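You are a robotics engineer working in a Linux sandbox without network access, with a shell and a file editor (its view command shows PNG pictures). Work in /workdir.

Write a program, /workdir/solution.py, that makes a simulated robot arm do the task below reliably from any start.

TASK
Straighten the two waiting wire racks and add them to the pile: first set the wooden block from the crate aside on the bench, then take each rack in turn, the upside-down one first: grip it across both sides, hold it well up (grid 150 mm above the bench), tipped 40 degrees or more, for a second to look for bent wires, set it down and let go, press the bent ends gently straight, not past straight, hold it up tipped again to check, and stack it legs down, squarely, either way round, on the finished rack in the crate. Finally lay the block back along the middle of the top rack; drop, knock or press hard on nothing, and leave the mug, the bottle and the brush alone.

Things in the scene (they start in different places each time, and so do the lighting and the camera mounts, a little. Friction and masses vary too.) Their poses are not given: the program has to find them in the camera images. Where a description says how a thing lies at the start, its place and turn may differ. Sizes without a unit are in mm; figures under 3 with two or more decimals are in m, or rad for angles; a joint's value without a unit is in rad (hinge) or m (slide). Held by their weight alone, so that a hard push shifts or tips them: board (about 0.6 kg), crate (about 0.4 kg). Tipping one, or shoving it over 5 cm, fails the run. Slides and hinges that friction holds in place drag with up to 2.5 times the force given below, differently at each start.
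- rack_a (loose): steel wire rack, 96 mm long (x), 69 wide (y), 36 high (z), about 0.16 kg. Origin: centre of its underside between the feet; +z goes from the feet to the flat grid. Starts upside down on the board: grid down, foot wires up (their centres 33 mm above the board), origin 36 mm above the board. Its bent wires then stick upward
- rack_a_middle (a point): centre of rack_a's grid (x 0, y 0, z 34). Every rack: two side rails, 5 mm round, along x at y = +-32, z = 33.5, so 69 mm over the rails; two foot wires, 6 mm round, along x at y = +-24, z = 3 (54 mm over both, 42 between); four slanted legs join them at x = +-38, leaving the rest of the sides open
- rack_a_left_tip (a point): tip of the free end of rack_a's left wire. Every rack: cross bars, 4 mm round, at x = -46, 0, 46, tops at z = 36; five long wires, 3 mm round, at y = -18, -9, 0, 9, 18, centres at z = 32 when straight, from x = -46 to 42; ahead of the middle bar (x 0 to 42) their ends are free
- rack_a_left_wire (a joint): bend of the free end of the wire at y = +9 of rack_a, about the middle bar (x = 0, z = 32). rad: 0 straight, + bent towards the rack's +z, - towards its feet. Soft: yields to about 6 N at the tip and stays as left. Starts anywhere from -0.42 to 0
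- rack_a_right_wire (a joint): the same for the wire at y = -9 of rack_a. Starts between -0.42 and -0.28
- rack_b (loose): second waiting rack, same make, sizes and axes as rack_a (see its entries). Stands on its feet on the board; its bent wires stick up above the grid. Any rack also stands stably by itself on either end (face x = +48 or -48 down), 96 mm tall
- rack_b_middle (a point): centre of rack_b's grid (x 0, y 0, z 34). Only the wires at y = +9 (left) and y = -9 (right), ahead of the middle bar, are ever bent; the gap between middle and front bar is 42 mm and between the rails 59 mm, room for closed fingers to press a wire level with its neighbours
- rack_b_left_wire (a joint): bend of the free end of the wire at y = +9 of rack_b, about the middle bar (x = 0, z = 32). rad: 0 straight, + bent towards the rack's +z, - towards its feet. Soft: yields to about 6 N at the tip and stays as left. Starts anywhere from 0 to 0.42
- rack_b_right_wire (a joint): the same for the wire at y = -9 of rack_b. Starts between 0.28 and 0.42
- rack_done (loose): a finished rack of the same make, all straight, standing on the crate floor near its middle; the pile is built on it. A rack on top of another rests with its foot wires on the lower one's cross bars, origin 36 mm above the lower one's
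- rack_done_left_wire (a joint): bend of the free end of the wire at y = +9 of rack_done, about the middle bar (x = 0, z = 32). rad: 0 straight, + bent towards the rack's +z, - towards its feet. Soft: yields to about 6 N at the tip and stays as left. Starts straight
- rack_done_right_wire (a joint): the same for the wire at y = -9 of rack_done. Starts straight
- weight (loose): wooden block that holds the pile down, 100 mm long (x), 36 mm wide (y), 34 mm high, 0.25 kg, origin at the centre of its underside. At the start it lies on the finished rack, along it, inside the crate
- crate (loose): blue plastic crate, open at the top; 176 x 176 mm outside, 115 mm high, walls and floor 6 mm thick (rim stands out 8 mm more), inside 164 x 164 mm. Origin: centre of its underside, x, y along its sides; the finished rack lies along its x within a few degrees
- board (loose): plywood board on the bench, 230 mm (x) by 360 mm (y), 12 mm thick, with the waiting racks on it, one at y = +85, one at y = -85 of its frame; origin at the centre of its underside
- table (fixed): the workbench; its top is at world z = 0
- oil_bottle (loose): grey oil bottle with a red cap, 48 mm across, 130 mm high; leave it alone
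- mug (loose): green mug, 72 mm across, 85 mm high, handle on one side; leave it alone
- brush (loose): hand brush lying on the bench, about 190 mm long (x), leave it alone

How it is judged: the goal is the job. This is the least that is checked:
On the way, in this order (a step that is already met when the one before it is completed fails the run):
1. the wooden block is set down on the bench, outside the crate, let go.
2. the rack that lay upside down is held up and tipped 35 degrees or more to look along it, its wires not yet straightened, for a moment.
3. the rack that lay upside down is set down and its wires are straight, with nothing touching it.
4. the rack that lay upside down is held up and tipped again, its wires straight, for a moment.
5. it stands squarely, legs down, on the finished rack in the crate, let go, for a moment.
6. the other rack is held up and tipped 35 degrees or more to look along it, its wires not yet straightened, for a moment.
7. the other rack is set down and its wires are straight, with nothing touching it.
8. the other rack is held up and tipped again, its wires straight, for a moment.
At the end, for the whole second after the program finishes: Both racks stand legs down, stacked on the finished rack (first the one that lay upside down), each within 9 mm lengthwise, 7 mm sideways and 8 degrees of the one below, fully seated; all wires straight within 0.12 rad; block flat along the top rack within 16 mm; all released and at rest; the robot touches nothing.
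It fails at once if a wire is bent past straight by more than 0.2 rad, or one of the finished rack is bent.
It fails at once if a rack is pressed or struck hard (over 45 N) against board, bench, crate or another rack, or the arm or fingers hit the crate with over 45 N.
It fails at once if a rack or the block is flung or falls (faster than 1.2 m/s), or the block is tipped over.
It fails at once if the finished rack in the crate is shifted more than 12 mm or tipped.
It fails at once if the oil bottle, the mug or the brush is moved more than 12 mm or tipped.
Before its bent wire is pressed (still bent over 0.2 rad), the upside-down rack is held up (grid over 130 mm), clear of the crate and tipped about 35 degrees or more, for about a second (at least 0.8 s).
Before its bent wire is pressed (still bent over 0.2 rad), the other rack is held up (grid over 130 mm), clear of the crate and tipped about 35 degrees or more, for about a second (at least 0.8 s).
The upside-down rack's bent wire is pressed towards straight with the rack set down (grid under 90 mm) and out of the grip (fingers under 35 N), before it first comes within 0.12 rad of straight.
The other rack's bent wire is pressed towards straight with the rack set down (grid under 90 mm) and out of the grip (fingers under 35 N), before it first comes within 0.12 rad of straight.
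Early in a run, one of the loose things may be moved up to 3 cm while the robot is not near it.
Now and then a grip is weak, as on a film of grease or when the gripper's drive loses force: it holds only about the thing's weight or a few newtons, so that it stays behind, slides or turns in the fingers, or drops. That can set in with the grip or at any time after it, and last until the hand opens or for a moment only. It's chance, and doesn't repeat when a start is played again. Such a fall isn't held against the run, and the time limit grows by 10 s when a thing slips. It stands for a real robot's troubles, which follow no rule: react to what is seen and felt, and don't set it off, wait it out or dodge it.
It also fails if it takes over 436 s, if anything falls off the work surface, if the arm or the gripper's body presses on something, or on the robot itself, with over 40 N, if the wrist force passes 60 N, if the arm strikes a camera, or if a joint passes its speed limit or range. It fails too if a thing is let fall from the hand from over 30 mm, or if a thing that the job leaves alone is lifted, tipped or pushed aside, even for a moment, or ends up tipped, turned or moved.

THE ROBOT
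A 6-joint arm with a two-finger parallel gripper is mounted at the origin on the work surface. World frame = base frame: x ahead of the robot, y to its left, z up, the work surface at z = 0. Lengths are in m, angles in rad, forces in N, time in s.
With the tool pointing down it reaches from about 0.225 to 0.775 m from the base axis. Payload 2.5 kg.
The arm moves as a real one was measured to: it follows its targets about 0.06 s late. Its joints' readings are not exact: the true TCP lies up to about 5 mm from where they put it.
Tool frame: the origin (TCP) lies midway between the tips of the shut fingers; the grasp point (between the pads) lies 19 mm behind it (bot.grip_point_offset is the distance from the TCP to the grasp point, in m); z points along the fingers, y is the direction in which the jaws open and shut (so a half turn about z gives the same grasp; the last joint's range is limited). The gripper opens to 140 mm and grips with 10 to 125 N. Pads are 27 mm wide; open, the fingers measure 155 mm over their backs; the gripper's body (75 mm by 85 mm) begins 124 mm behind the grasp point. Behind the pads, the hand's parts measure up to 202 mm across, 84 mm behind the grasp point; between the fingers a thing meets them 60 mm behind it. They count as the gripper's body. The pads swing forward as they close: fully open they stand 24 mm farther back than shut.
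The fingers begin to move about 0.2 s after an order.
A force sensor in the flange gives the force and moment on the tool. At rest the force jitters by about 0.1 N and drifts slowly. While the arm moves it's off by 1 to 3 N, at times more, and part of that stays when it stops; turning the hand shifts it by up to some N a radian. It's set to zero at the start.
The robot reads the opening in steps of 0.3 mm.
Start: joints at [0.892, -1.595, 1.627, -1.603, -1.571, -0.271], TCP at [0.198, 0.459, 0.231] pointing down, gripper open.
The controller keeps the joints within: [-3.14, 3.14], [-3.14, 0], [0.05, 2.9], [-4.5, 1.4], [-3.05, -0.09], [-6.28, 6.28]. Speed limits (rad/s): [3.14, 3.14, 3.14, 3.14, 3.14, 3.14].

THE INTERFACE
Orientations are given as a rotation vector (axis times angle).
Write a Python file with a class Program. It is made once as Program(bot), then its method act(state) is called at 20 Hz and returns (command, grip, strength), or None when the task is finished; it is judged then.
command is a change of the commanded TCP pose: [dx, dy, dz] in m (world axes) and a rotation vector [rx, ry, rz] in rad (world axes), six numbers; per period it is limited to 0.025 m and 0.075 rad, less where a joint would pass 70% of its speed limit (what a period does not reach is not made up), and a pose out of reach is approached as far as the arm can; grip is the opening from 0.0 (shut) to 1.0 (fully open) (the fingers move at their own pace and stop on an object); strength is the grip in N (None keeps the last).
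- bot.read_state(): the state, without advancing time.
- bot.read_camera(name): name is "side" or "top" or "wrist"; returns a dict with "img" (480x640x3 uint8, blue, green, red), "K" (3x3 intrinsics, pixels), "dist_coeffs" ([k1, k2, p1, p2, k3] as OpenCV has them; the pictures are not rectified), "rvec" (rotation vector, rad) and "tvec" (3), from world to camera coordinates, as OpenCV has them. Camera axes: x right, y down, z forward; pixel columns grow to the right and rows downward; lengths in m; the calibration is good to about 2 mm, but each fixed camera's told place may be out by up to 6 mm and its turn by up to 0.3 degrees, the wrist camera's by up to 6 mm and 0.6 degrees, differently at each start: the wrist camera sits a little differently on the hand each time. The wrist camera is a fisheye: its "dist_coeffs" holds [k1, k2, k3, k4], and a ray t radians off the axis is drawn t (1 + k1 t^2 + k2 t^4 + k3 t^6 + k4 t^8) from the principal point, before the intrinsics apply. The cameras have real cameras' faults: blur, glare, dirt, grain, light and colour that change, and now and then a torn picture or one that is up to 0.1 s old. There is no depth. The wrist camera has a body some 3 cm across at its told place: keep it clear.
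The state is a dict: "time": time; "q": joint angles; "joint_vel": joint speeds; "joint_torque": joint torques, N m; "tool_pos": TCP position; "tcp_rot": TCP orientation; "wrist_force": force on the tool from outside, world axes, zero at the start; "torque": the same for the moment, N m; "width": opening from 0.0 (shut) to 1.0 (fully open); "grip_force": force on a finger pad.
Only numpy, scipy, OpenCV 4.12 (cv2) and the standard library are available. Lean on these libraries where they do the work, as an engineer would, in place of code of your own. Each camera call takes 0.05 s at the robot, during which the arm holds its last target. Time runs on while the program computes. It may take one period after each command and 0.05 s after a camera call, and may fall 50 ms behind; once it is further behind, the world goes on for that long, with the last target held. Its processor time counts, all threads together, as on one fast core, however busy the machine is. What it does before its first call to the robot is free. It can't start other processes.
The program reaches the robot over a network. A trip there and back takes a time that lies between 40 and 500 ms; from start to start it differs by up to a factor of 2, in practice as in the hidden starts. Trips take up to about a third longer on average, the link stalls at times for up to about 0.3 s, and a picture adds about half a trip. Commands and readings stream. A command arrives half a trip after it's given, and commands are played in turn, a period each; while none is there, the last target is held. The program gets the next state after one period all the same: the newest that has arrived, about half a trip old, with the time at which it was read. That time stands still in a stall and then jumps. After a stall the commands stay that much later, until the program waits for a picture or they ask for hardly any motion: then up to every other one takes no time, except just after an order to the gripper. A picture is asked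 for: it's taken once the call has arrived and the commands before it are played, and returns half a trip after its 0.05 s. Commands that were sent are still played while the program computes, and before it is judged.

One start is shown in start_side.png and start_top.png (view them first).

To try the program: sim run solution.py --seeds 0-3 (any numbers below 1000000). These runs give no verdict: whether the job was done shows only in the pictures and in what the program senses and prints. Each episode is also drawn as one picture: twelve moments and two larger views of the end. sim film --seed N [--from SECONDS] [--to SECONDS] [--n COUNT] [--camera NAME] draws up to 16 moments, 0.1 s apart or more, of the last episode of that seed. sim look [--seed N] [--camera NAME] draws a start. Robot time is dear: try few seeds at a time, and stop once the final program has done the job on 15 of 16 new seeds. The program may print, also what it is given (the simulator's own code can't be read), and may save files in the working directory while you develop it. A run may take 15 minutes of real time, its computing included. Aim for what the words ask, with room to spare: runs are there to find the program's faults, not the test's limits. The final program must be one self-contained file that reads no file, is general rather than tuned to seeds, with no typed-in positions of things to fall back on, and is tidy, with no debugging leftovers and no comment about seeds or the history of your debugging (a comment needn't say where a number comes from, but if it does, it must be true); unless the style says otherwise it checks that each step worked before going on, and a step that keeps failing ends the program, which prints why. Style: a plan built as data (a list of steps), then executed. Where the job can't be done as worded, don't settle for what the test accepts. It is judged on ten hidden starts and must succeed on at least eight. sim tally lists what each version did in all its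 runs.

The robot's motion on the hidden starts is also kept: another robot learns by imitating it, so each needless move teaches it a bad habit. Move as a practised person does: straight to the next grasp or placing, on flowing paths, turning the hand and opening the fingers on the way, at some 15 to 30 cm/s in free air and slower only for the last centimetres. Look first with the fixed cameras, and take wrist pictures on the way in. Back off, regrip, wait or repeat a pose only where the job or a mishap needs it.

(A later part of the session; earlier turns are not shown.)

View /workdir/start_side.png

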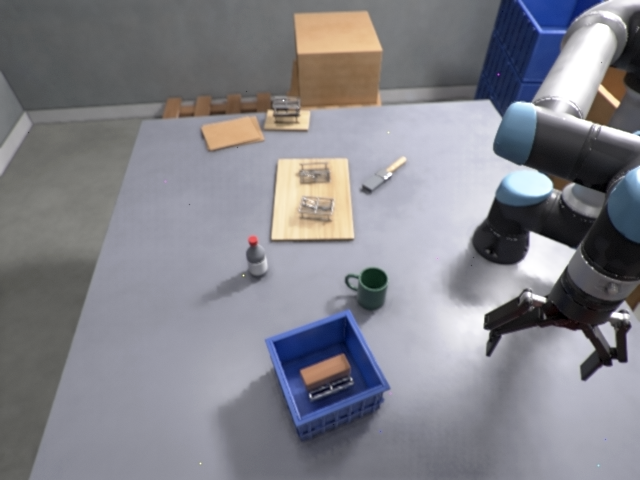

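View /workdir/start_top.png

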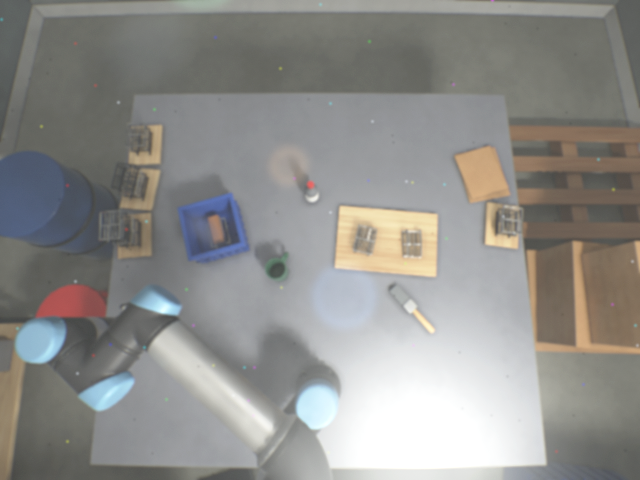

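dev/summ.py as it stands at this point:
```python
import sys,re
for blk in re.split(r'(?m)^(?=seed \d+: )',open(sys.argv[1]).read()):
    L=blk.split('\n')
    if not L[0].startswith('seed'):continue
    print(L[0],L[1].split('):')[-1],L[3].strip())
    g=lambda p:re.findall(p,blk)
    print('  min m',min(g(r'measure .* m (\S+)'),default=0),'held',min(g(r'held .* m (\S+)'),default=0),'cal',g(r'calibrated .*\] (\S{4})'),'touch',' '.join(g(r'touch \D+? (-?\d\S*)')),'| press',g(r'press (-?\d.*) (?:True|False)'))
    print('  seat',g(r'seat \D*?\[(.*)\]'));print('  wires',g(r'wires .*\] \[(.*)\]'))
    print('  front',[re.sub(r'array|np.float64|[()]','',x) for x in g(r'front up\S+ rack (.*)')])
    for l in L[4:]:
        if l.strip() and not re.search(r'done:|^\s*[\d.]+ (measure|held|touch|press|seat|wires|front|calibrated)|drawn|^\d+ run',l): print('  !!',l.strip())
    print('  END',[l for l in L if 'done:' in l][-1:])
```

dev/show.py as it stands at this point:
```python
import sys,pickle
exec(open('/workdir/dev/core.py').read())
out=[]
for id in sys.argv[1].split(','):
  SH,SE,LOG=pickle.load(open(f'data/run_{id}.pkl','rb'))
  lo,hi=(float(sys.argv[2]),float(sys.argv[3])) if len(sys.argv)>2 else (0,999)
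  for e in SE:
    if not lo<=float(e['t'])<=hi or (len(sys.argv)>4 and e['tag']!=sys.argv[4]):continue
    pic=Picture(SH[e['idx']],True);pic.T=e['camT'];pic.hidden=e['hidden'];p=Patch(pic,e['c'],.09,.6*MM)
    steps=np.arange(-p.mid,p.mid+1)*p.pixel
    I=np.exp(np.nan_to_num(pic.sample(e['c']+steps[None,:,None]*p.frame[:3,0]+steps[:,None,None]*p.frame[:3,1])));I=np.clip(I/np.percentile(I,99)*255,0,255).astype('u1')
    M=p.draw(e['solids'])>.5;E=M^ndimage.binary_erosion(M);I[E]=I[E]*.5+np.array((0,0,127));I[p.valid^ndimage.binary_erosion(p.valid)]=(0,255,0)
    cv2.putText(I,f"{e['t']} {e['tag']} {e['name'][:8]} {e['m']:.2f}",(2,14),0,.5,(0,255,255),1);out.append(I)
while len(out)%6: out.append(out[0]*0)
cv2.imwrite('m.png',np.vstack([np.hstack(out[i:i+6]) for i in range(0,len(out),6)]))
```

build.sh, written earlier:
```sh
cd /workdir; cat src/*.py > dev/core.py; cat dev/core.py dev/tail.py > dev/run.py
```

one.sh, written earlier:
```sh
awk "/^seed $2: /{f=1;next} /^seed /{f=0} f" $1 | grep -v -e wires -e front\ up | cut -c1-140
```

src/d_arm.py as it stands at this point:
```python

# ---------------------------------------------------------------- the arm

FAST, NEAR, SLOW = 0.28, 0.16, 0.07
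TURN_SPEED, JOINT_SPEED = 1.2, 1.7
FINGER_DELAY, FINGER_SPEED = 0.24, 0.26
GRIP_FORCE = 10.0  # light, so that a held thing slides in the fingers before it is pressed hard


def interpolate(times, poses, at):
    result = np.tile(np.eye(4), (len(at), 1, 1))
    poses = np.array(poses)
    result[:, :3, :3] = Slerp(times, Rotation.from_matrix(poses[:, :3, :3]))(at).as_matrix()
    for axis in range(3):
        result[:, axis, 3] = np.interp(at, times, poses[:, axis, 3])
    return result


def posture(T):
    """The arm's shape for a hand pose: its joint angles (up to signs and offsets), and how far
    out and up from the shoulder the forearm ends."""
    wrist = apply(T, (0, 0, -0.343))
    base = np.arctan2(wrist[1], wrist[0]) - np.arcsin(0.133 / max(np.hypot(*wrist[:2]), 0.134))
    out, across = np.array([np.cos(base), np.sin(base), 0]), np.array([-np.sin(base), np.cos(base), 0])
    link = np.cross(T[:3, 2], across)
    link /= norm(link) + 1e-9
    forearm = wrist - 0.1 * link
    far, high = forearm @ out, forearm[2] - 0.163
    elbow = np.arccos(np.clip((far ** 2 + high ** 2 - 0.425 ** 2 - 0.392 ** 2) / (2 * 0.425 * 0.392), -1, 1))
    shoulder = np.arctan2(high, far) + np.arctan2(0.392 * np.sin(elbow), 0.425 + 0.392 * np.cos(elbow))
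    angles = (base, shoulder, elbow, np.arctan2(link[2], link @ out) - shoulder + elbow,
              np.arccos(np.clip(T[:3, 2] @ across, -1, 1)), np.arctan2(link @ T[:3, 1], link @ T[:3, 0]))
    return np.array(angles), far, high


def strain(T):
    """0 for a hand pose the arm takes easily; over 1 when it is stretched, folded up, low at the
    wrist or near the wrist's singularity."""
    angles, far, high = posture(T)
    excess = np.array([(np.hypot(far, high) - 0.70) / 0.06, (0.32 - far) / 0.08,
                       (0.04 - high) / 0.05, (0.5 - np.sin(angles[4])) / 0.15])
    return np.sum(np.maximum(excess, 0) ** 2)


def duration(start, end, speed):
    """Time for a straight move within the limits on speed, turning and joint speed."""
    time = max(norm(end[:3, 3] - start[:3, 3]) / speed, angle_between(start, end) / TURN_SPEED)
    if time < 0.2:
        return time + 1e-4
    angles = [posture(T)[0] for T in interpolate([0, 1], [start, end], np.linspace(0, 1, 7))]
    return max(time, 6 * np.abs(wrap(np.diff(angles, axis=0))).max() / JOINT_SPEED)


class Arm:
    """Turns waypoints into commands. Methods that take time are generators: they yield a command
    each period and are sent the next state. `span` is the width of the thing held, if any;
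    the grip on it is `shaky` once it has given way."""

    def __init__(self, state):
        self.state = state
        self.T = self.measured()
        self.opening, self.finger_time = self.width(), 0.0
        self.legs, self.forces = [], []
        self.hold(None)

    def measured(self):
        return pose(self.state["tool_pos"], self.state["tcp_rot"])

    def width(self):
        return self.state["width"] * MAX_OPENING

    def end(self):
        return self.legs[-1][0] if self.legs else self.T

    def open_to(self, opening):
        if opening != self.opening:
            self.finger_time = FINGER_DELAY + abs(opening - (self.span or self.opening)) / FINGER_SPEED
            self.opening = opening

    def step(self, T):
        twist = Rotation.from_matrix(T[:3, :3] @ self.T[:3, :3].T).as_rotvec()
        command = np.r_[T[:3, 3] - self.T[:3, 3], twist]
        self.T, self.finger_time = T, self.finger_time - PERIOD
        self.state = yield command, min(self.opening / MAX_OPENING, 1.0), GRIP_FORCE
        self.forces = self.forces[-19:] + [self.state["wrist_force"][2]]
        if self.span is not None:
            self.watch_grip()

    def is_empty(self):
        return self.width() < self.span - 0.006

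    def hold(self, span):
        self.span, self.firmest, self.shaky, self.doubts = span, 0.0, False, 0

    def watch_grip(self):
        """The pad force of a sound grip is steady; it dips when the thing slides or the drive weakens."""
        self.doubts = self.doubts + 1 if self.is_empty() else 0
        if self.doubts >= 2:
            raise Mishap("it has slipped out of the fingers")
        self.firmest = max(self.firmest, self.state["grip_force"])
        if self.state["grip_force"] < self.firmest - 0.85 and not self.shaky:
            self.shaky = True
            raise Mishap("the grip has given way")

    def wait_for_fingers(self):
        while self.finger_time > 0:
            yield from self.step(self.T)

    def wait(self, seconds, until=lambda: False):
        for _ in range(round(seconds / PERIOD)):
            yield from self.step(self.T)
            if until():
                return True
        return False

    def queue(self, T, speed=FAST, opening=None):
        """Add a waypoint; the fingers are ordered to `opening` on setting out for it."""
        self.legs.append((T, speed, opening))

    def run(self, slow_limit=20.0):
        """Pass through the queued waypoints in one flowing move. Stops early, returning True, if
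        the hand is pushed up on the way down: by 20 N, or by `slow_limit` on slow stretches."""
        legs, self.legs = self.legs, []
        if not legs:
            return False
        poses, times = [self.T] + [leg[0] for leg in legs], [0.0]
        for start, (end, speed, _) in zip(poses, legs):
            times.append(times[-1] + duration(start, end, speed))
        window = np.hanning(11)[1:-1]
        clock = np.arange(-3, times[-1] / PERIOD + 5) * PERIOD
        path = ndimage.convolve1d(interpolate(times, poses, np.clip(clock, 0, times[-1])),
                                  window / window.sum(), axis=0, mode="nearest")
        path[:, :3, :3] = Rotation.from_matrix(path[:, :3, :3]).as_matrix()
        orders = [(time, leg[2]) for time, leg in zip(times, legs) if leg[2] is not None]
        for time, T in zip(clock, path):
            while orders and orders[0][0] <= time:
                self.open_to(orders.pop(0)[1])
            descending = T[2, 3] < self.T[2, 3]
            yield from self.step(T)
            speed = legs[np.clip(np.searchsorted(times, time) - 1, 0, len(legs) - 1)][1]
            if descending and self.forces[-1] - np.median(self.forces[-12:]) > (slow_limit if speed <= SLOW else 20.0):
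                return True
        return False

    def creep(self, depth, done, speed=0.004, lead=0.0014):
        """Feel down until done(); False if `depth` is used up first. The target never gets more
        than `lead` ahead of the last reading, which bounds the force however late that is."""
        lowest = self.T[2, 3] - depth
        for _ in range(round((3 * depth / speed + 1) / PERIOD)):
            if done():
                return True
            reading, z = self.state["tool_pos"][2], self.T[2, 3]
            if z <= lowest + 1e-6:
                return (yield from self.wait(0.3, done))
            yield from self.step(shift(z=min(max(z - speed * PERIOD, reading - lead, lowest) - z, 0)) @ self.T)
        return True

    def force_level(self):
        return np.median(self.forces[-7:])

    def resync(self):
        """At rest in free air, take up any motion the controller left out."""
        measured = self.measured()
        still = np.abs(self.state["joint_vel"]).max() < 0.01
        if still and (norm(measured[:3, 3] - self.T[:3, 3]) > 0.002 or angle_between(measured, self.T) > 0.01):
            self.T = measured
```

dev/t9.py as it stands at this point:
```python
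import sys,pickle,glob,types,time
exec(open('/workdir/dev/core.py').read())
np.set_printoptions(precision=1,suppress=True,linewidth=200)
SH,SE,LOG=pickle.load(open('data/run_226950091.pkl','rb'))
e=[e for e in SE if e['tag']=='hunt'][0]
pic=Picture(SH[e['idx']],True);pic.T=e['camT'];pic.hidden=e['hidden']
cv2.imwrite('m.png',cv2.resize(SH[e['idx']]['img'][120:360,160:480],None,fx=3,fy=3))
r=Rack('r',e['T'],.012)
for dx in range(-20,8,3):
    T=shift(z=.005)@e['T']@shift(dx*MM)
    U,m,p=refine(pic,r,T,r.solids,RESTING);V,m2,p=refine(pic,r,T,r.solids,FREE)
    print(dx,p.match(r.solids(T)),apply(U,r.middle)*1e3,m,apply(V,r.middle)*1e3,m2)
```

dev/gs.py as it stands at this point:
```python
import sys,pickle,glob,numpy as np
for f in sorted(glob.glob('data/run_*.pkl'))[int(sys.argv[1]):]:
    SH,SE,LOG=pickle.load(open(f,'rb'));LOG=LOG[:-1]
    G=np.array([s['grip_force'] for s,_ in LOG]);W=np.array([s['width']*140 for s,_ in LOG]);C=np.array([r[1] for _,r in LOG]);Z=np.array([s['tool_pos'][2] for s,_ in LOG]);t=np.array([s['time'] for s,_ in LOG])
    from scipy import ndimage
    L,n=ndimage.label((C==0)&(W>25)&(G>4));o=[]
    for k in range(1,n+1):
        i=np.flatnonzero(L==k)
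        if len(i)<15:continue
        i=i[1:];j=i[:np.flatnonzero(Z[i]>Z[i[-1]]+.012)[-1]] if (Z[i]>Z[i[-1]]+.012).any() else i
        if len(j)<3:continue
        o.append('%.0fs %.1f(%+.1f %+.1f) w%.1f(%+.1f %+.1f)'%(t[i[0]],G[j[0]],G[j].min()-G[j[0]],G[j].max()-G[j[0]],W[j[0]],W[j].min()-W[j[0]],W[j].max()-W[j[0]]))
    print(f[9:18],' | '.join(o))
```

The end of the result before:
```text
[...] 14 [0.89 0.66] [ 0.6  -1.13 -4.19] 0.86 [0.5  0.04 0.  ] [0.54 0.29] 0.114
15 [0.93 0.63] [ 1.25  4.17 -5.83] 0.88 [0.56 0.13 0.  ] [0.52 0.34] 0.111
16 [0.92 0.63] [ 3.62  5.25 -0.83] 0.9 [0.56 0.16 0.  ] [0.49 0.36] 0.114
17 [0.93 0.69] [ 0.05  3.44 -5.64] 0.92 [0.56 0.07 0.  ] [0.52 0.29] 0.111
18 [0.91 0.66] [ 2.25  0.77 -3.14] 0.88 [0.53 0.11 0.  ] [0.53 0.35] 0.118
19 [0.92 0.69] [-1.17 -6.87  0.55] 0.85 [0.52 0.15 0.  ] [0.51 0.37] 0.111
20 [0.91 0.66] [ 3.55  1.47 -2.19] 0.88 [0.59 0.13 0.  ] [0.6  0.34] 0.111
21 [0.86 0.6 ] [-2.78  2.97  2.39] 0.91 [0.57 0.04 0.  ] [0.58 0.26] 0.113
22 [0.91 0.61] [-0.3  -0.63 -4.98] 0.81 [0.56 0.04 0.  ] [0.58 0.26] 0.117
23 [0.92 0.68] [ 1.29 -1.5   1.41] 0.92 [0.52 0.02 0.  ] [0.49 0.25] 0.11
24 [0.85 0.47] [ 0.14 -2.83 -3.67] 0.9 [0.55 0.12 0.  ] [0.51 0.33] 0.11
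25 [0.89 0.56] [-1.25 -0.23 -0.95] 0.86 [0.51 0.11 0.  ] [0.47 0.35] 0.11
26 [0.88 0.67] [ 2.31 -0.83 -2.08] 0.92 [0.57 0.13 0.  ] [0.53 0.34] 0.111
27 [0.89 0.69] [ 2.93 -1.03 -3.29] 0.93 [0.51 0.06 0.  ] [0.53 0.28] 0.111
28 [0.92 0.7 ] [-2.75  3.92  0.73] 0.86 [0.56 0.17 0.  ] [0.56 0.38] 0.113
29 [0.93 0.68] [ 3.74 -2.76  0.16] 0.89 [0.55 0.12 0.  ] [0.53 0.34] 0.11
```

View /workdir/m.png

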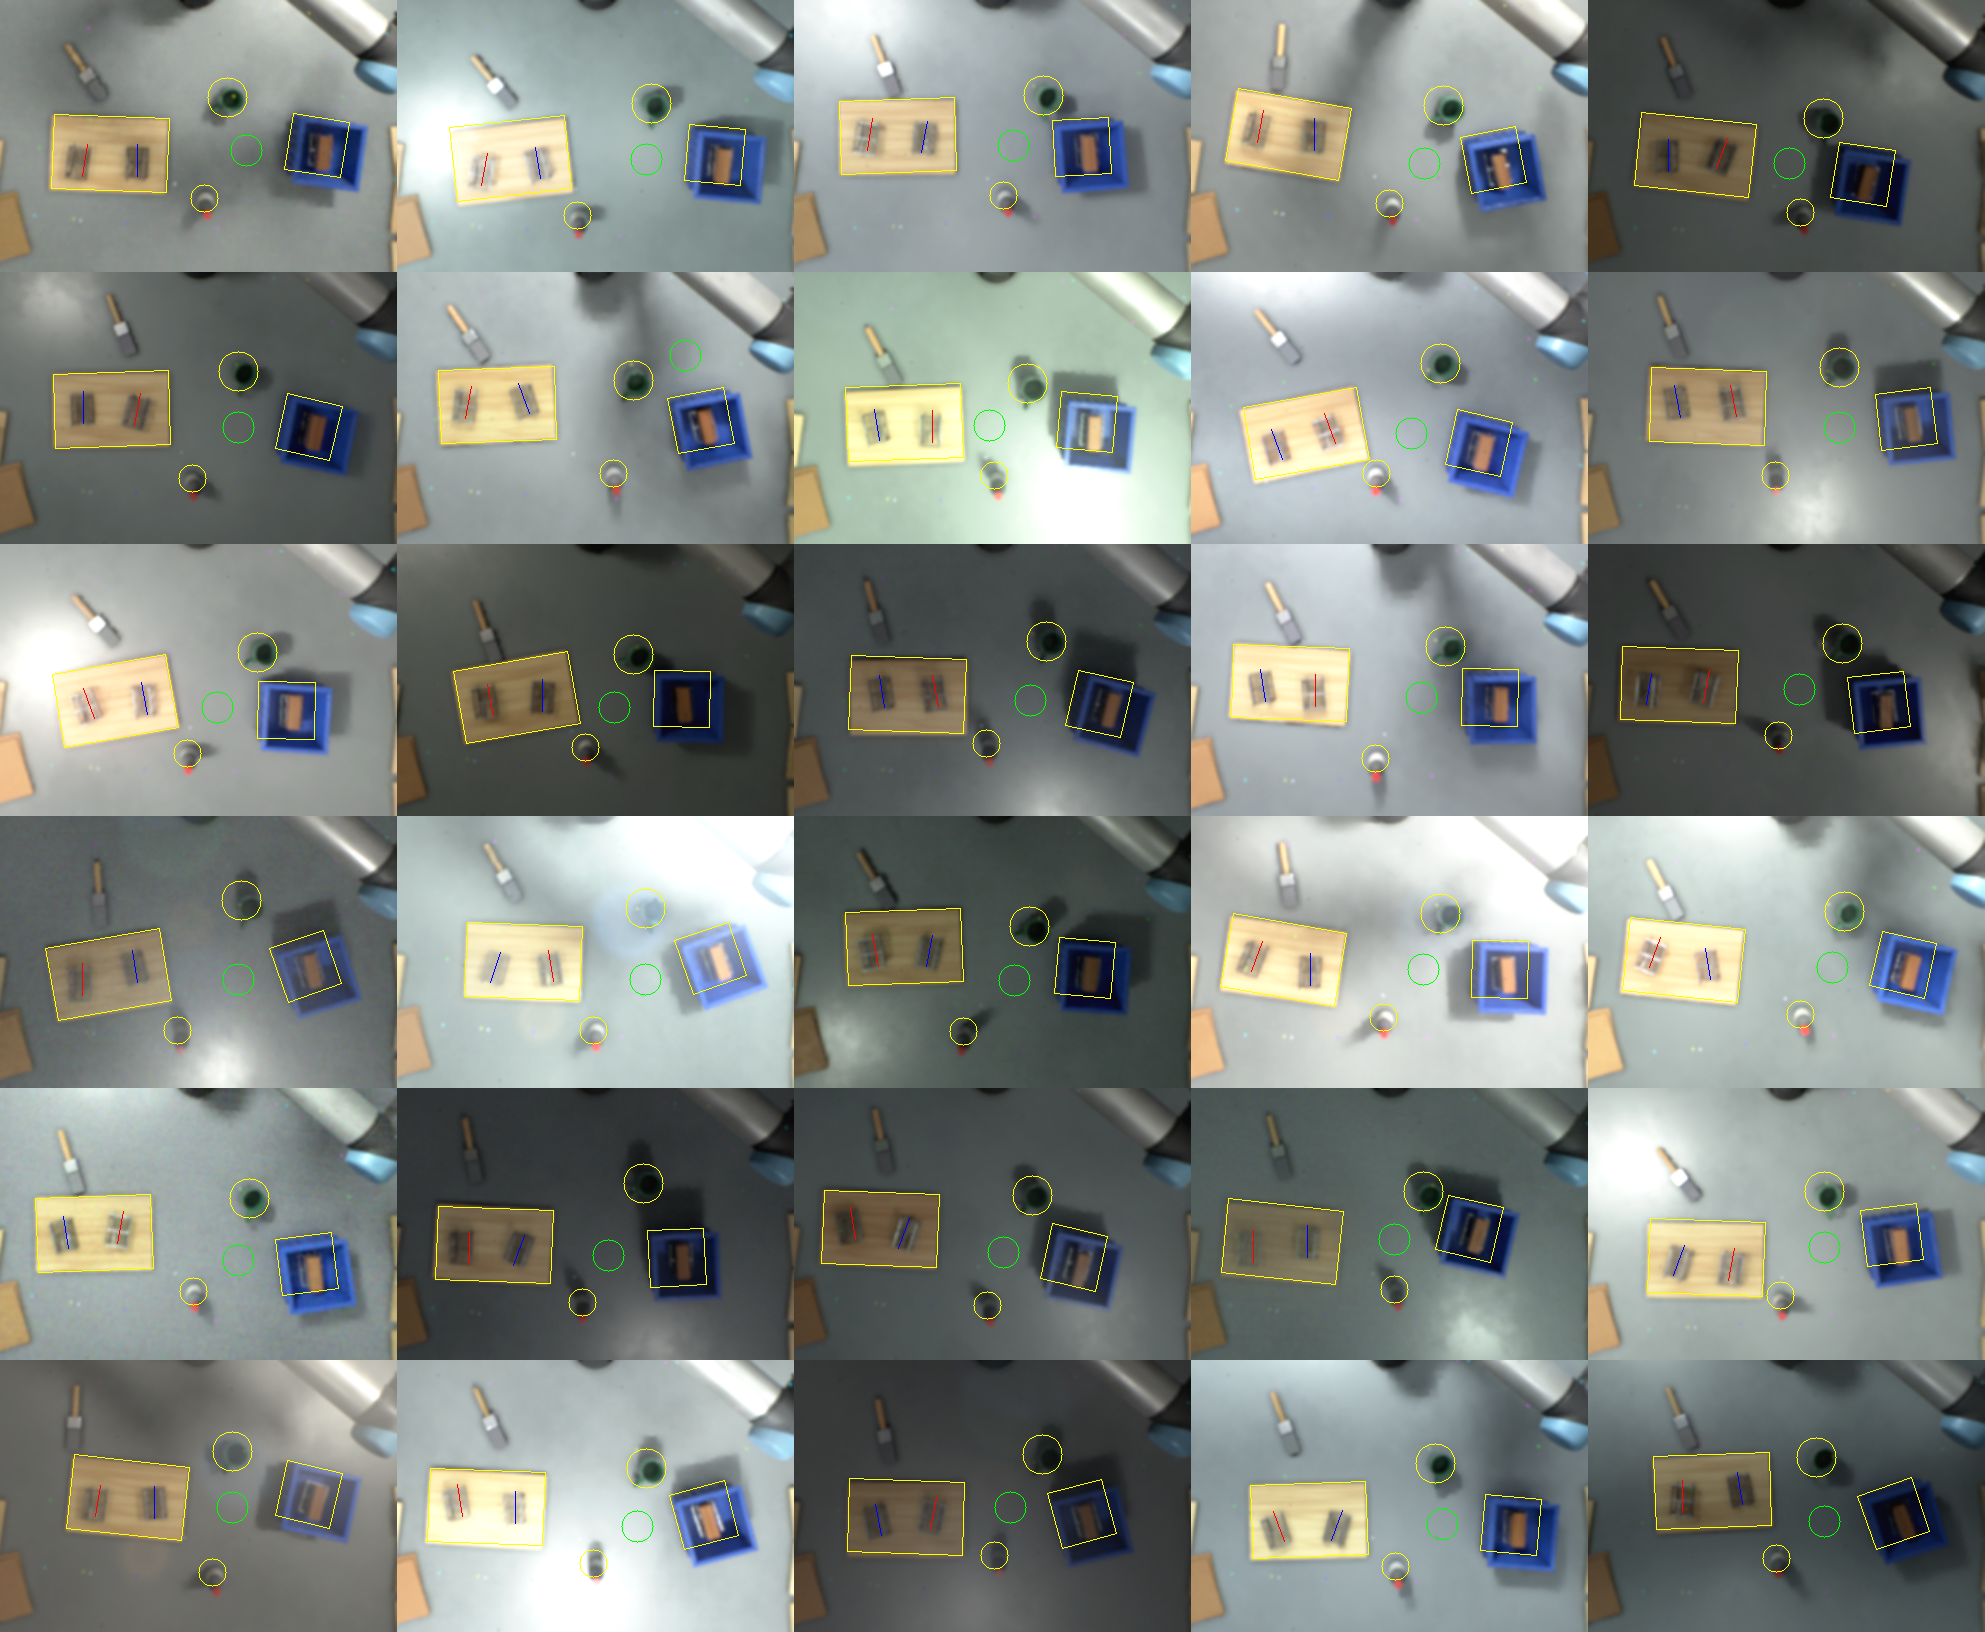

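```bash
cd /workdir; sed -i 's/self.firmest - 0.85/self.firmest - 0.75/' src/d_arm.py; sh dev/build.sh
cat > dev/swap.py <<'E'
_fr=Layout.find_racks
def fr(s,p):
    a,b=_fr(s,p);F=about(RACK_MIDDLE,turn('x',np.pi));return b@F,a@F
Layout.find_racks=fr
E
i=0; for c in "(4,4.15)" "(6,5.3)" "(1,0.9)" "(3,3.6)"; do i=$((i+1)); (cat dev/run.py; echo "CASES=[$c]"; cat dev/inj.py; [ $i = 3 ] && cat dev/swap.py) > dev/x$i.py; sim run dev/x$i.py --seeds $((40+i)) > logx$i.txt & done; wait; cat logx?.txt > log4.txt;  python3 dev/summ.py log4.txt
```

```text
seed 41: ran (99.35 s, 2.31 s of it while the program computed)  {'wrist_N': 24.64, 'joint_speed': 0.5} id 22764757060
  min m 0.68 held 0.45 cal ['0.94'] touch 0.03 0.16 3.58 0.04 0.16 -0.47 -0.54 | press ['12.6 17.11 1.11', '11.86 15.86 0.75']
  seat ['19.57  6.94  1.64  0.26  0.  ', '2.44 0.86 0.   0.43 0.  ', '0.56 0.65 0.   0.09 0.  ', '0.   0.38 0.   0.32 0.  ']
  wires ['-0.01 -1.06', '-0.11 -1.4 ', '-0.16 -0.71', '-0.29  0.01']
  front ['[[-0.08, -0.36], 0.792, [-0.  , -0.28], 0.638] 1, 0', '[[0.12, 0.4 ], 0.8, [-0.04,  0.28], 0.666] 1, 0']
  !! INJECT 4 4.15 42.9833 [0.65 0.31 0.15]
  !! 43.5 s  stack the upside-down rack: the grip has given way
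  !! 43.9 s  stack the upside-down rack: it has slipped out of the fingers
  !! 45.0 hunt upside-down rack feet m 0.72 [591.25 378.5   62.95] d [ 19.13  10.39 -41.38] ang 0.2
  END ['     97.8 s  done: lay the block back']
seed 42: ran (96.87 s, 6.26 s of it while the program computed)  {'wrist_N': 21.72, 'joint_speed': 0.51} id 22764743939
  min m 0.59 held 0.09 cal ['0.92'] touch 0.16 0.19 2.41 0.06 0.19 | press ['8.71 13.54 1.1', '10.0 14.83 0.17']
  seat ['0.69 0.87 1.11 0.15 0.  ', '  3.08   3.01  27.85   0.67 175.9 ', '  1.43   1.71  27.85   0.44 175.9 ', '  1.8    1.6   27.85   0.38 175.9 ']
  wires [' 0.03 -1.15', '-0.16 -0.94', '-0.65 -0.43', '-2.21 -1.01']
  front ['[[-0.2 , -0.44], 0.752, [ 0.04, -0.28], 0.615] 1, 0', '[[0.24, 0.32], 0.807, [0.  , 0.28], 0.648] 1, 0']
  !! INJECT 6 5.3 70.05 [0.51 0.22 0.15]
  !! 70.8 s  stack the upright rack: the grip has given way
  !! 72.1 s  stack the upright rack: it has slipped out of the fingers
  !! 73.0 hunt upright rack grid m 0.51 [525.7  337.11  89.17] d [ 19.01  78.37 -63.83] ang 176.0
  !! 83.5 s  stack the upright rack: the fingers got no firm grip across the upright rack
  !! 89.5 s  stack the upright rack: the fingers got no firm grip across the upright rack
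  !! 95.3 s  stack the upright rack: the fingers got no firm grip across the upright rack
  !! giving up: could not stack the upright rack in 5 tries
  END ['     67.2 s  done: check the upright rack']
seed 43: ran (95.84 s, 1.1 s of it while the program computed)  {'wrist_N': 24.75, 'joint_speed': 0.55} id 22764776956
  min m 0.30 held 0.58 cal ['0.92'] touch 0.0 0.15 2.1 1.07 0.09 0.93 -0.6 | press ['11.25 16.14 1.14', '7.21 12.94 -0.32']
  seat ['1.7  0.43 0.96 0.54 0.  ', '3.07 0.75 0.   0.03 0.  ', '0.16 0.47 0.   0.13 0.  ']
  wires ['-0.16 -0.9 ', '-0.18 -1.23', ' 0.07 -0.52', '-0.32 -1.67']
  front ['[[-0.12, -0.28], 0.766, [-0.04, -0.28], 0.616] 1, 0', '[[0.08, 0.28], 0.841, [-0.04,  0.28], 0.714] 1, 0']
  !! INJECT 1 0.9 6.6667 [0.55 0.32 0.14]
  !! 7.2 s  set the block aside: the grip has given way
  !! while putting the block back: it has slipped out of the fingers
  !! 8.7 hunt block feet m 0.93 [569.17  92.89  20.48] d [ 19.12 -40.36 -44.75] ang 5.6
  END ['     94.3 s  done: lay the block back']
seed 44: ran (89.86 s, 1.69 s of it while the program computed)  {'wrist_N': 22.64, 'joint_speed': 0.49} id 22764719869
  min m 0.62 held 0.60 cal ['0.87'] touch -0.08 3.39 4.3 1.16 -0.13 0.14 -0.72 -0.46 | press ['9.96 14.68 1.1', '6.27 10.61 0.31']
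  seat ['0.13 0.9  1.98 0.06 0.  ', '0.07 0.75 0.   0.09 0.  ', '0.1  0.74 0.   0.08 0.  ']
  wires ['-0.06 -1.03', '-0.46 -1.1 ', '-0.92 -0.37', '-2.11 -0.48']
  front ['[[-0.08, -0.28], 0.742, [-0.04, -0.28], 0.596] 1, 0', '[[0.04, 0.36], 0.789, [0.  , 0.28], 0.699] 1, 0']
  !! INJECT 3 3.6 29.9667 [ 0.53 -0.21  0.07]
  !! 35.2 s  stack the upside-down rack: the grip has given way
  !! the upside-down rack has slipped in the fingers
  END ['     88.4 s  done: lay the block back']
```

```bash
cd /workdir; sh dev/one.sh log4.txt 42 | tail -32; sh dev/one.sh log4.txt 43 | sed -n '8,24p'; sh dev/one.sh log4.txt 44 | sed -n '18,36p'; python3 dev/show.py 22764743939 68 100; sim film --seed 42 --from 69.5 --to 84 --n 16 --camera wrist; python3 dev/plot.py 22764719869 25 45
```

View /workdir/m.png

View /workdir/p.png

```text
     42.9 touch upside-down rack 0.06 False True
     44.6 measure upside-down rack feet m 0.85 [524.9  337.32  61.1 ] d [ 0.81 -0.76 -1.11] ang 0.2
     44.6 seat upside-down rack [0.69 0.87 1.11 0.15 0.  ]
     45.1 s  done: stack the upside-down rack
     47.9 measure upright rack feet m 0.74 [ 474.93 -429.64   31.1 ] d [-5.24 -2.27  1.1 ] ang 4.4
     51.6 held upright rack m 0.85 d [-0.92 -0.01 -0.  ] ang 0.1 gain 0.020
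     52.9 s  done: inspect the upright rack
     55.2 touch upright rack 0.19 False True
     56.4 measure upright rack feet m 0.89 [ 475.03 -430.28   31.1 ] d [ 0.1  -0.63 -0.  ] ang 0.3
     60.0 press 10.0 14.83 0.17 True
     62.9 measure upright rack feet m 0.88 [ 474.01 -430.74   31.27] d [-1.02 -0.46  0.17] ang 0.1
     63.4 s  done: straighten the upright rack
     66.0 held upright rack m 0.85 d [-0.49  0.04 -0.  ] ang 0.2 gain 0.017
     67.2 s  done: check the upright rack
    INJECT 6 5.3 70.05 [0.51 0.22 0.15]
     70.2 held upright rack m 0.67 d [0. 0. 0.] ang 0.0 gain 0.039
     70.2 measure upside-down rack feet m 0.83 [525.05 337.39  61.27] d [0.15 0.07 0.17] ang 0.3
     70.8 s  stack the upright rack: the grip has given way
     71.3 held upright rack m 0.09 d [-0.52 -2.87  2.46] ang 3.3 gain 0.024
     71.3 measure upside-down rack feet m 0.80 [524.99 336.95  61.27] d [-0.06 -0.44 -0.  ] ang 0.3
     72.1 s  stack the upright rack: it has slipped out of the fingers
     73.0 hunt upright rack grid m 0.51 [525.7  337.11  89.17] d [ 19.01  78.37 -63.83] ang 176.0
     79.4 measure upright rack grid m 0.59 [522.56 334.8   89.17] d [-3.13 -2.3   0.  ] ang 0.7
     79.4 seat upright rack [  3.08   3.01  27.85   0.67 175.9 ]
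     83.5 s  stack the upright rack: the fingers got no firm grip across the upright rack
     85.2 measure upright rack grid m 0.71 [523.98 336.33  89.17] d [ 1.41  1.53 -0.  ] ang 1.1
     85.2 seat upright rack [  1.43   1.71  27.85   0.44 175.9 ]
     89.5 s  stack the upright rack: the fingers got no firm grip across the upright rack
     91.1 measure upright rack grid m 0.71 [523.6  336.39  89.17] d [-0.38  0.06  0.  ] ang 0.1
     91.1 seat upright rack [  1.8    1.6   27.85   0.38 175.9 ]
     95.3 s  stack the upright rack: the fingers got no firm grip across the upright rack
    giving up: could not stack the upright rack in 5 tries
    INJECT 1 0.9 6.6667 [0.55 0.32 0.14]
      7.2 s  set the block aside: the grip has given way
    while putting the block back: it has slipped out of the fingers
      8.7 hunt block feet m 0.93 [569.17  92.89  20.48] d [ 19.12 -40.36 -44.75] ang 5.6
     10.1 measure block feet m 0.91 [569.27  92.81  17.  ] d [ 0.1  -0.08 -3.48] ang 0.0
     14.5 touch block 0.0 False True
     14.9 s  done: set the block aside
     16.4 measure upside-down rack grid m 0.30 [ 471.47 -227.23   30.  ] d [1.15 0.23 0.  ] ang 1.4
     16.4 measure upside-down rack feet m 0.79 [ 471.07 -234.95   30.  ] d [ 0.75 -7.49 -0.  ] ang 1.7
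     18.3 measure upside-down rack grid m 0.68 [ 426.74 -399.6    30.  ] d [ 0.08 -7.36  0.  ] ang 1.7
     22.0 held upside-down rack m 0.79 d [-1.39  0.19 -0.  ] ang 0.1 gain 0.011
     23.6 s  done: inspect the upside-down rack
     26.1 touch upside-down rack 0.15 False True
     27.2 measure upside-down rack grid m 0.84 [ 425.94 -400.57   30.  ] d [-0.81 -0.97  0.  ] ang 0.1
     31.3 press 11.25 16.14 1.14 True
     34.7 measure upside-down rack grid m 0.85 [ 424.2  -399.79   31.14] d [-1.73  0.78  1.14] ang 0.0
     35.2 s  done: straighten the upside-down rack
     27.6 held upside-down rack m 0.77 d [-0.19  0.59 -0.  ] ang 0.0 gain 0.005
     28.8 s  done: check the upside-down rack
    INJECT 3 3.6 29.9667 [ 0.53 -0.21  0.07]
     30.7 touch upside-down rack 4.3 False True
     33.2 measure upside-down rack front m 0.62 [ 518.05 -208.3    57.68] d [-5.47  1.04 -3.43] ang 0.7
     35.2 s  stack the upside-down rack: the grip has given way
     36.0 held upside-down rack m 0.65 d [-9.24  1.23  4.25] ang 3.7 gain 0.444
    the upside-down rack has slipped in the fingers
     37.3 held upside-down rack m 0.65 d [-0.04  0.03 -0.  ] ang 0.0 gain 0.001
     41.6 touch upside-down rack 1.16 False True
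     42.7 measure upside-down rack front m 0.63 [ 524.57 -208.65   57.68] d [1.05 0.69 0.02] ang 0.3
     46.4 held upside-down rack m 0.60 d [ 1.69  0.51 -2.51] ang 2.0 gain 0.076
     46.4 measure finished rack feet m 0.87 [549.65 280.11  27.08] d [1.03 0.13 3.08] ang 0.2
     49.8 touch upside-down rack -0.13 False True
     51.5 measure upside-down rack feet m 0.86 [549.99 279.26  61.1 ] d [ 0.34 -0.85 -1.98] ang 0.1
     51.5 seat upside-down rack [0.13 0.9  1.98 0.06 0.  ]
     51.9 s  done: stack the upside-down rack
     54.2 measure upright rack feet m 0.78 [ 528.19 -380.37   31.1 ] d [-8.78 -6.68  1.1 ] ang 5.2
     57.8 held upright rack m 0.72 d [0.03 0.42 0.  ] ang 0.6 gain 0.034
picture: /workdir/pics/part_1_42.png
```

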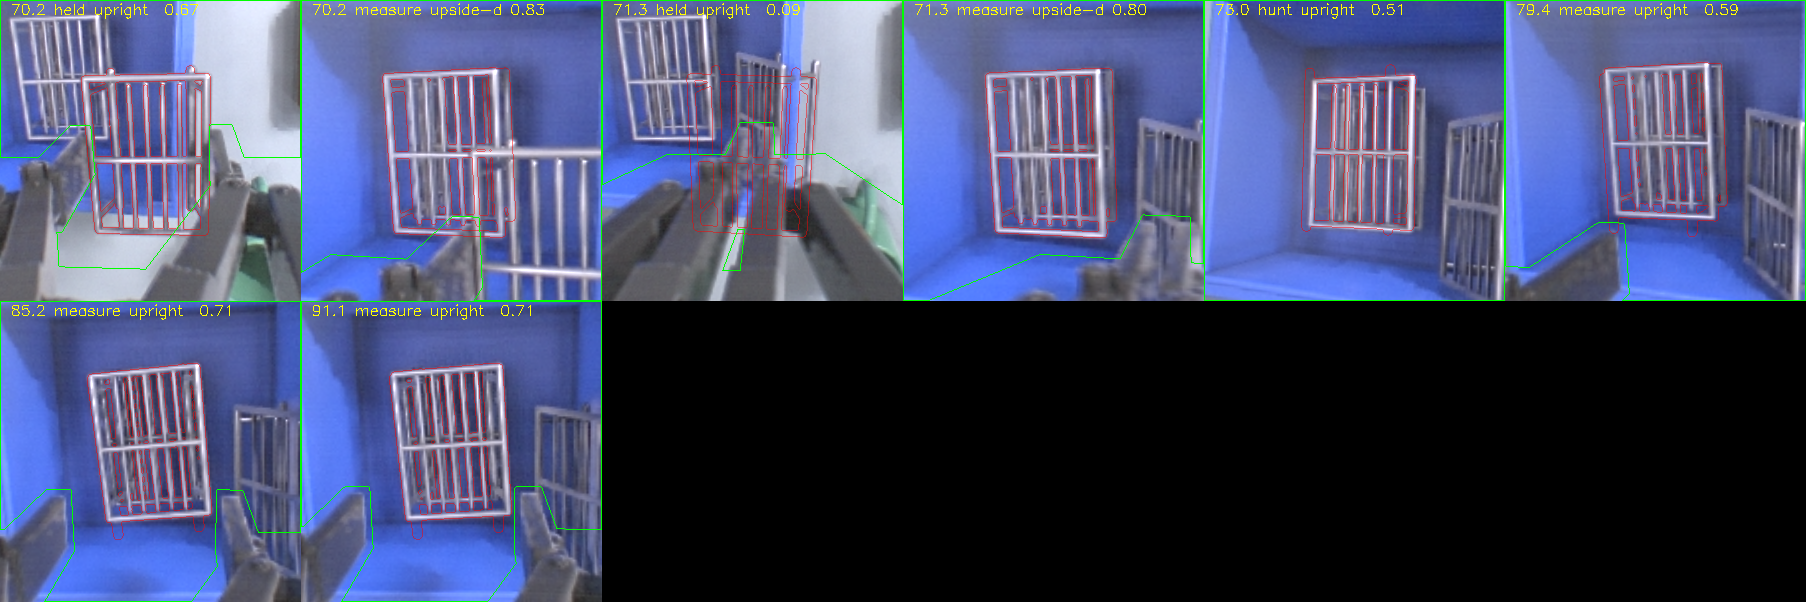

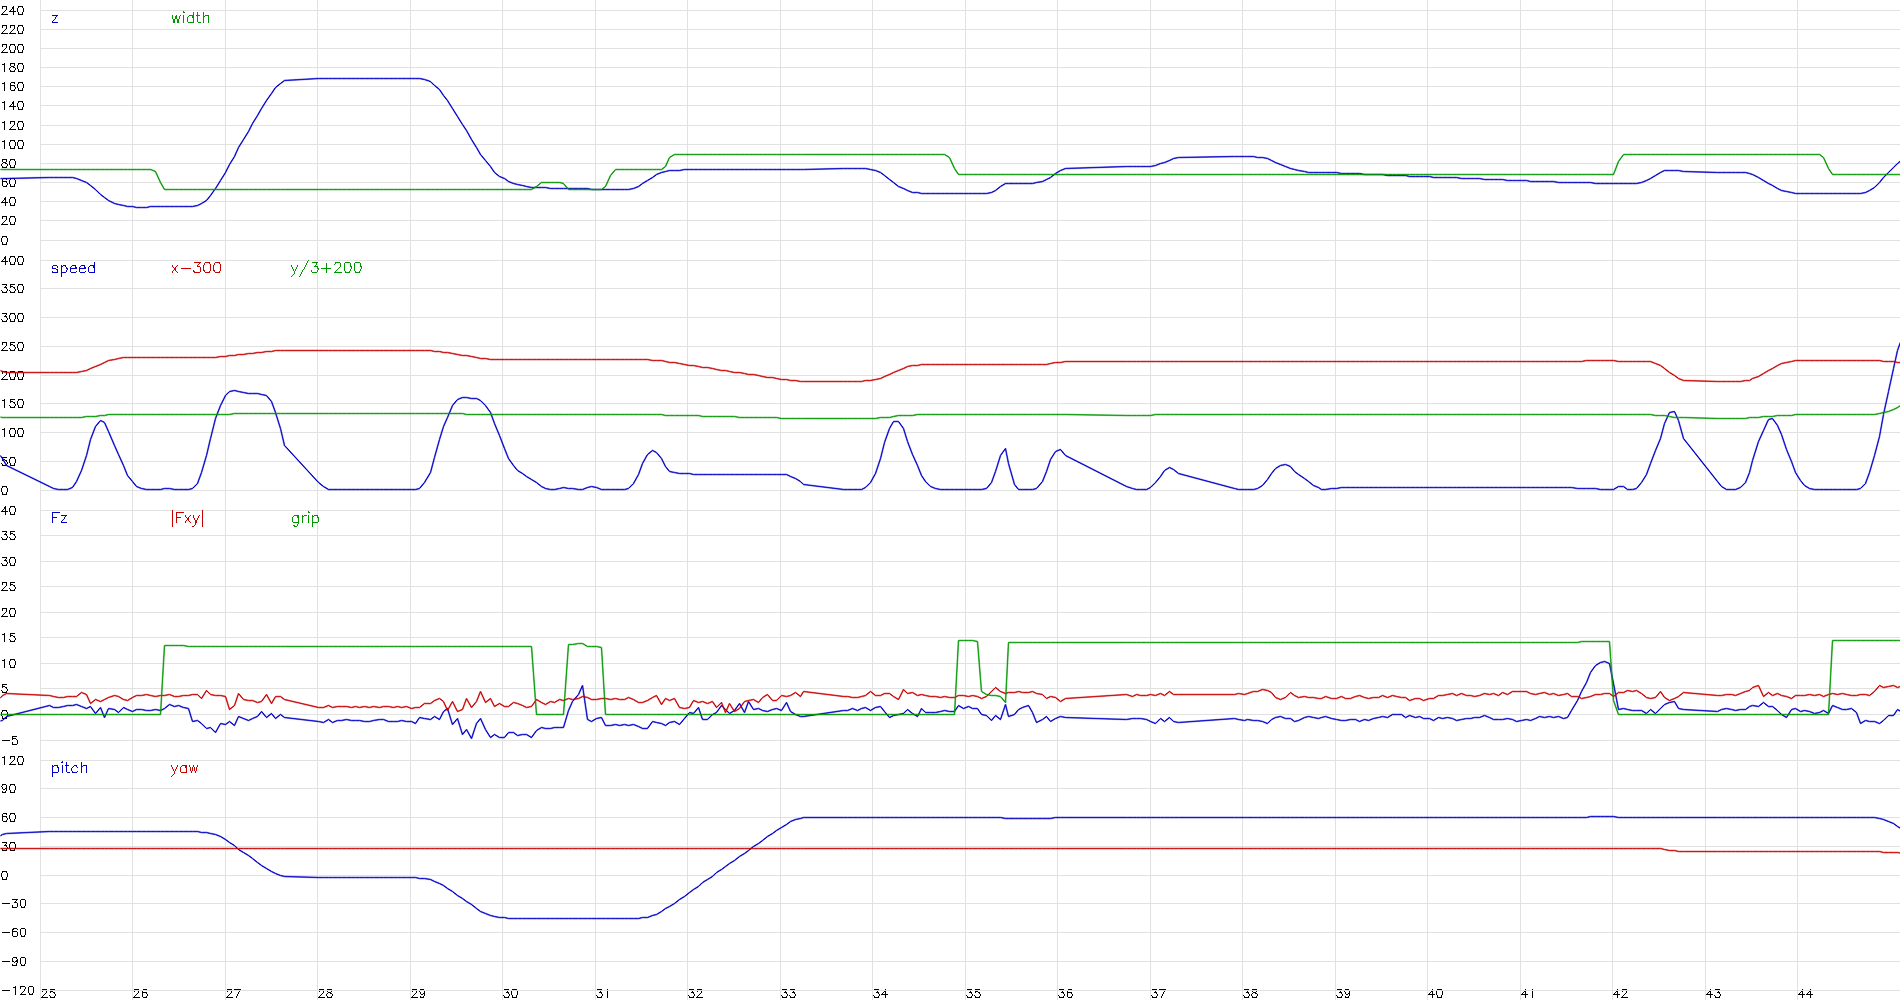

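```bash
cd /workdir; cat > dev/t10.py <<'E'
import sys,pickle,glob
exec(open('/workdir/dev/core.py').read())
o=[]
for f in sorted(glob.glob('data/run_*.pkl'))[5:]:
  SH,SE,LOG=pickle.load(open(f,'rb'));pile={}
  for e in SE:
    if e['tag']=='measure' and e['c'][1]>.2 and e['name'].startswith('up') and len(e['solids'])>20 and abs(e['hand'][:2,3]-e['c'][:2]).max()<.05 or (f.endswith('22764743939.pkl') and float(e['t'])>79):
      pic=Picture(SH[e['idx']],True);pic.T=e['camT'];pic.hidden=e['hidden'];p=Patch(pic,e['c'],.075,near=e['solids'])
      o.append('%.2f/%.2f'%(p.match(e['solids']),p.match(e['solids'][:-18])))
print(len(rack_solids(np.eye(4))),o)
E
python3 dev/t10.py
```

```text
18 ['0.77/0.20', '0.67/0.16', '0.84/0.21', '0.84/0.15', '0.70/0.18', '0.74/0.16', '0.71/0.10', '0.64/0.11', '0.77/0.09', '0.75/0.11', '0.78/0.21', '0.76/0.17', '0.74/0.20', '0.68/0.18', '0.81/0.19', '0.86/0.28', '0.85/0.24', '0.77/0.18', '0.74/0.14', '0.72/0.15', '0.87/0.24', '0.86/0.25', '0.79/0.25', '0.81/0.14', '0.83/0.24', '0.80/0.22', '0.87/0.38', '0.84/0.27', '0.76/0.18', '0.75/0.15', '0.74/0.18', '0.74/0.18', '0.86/0.24', '0.83/0.16', '0.84/0.27', '0.59/0.79', '0.71/0.82', '0.71/0.83', '0.74/0.15', '0.73/0.14', '0.83/0.22', '0.79/0.21']
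```

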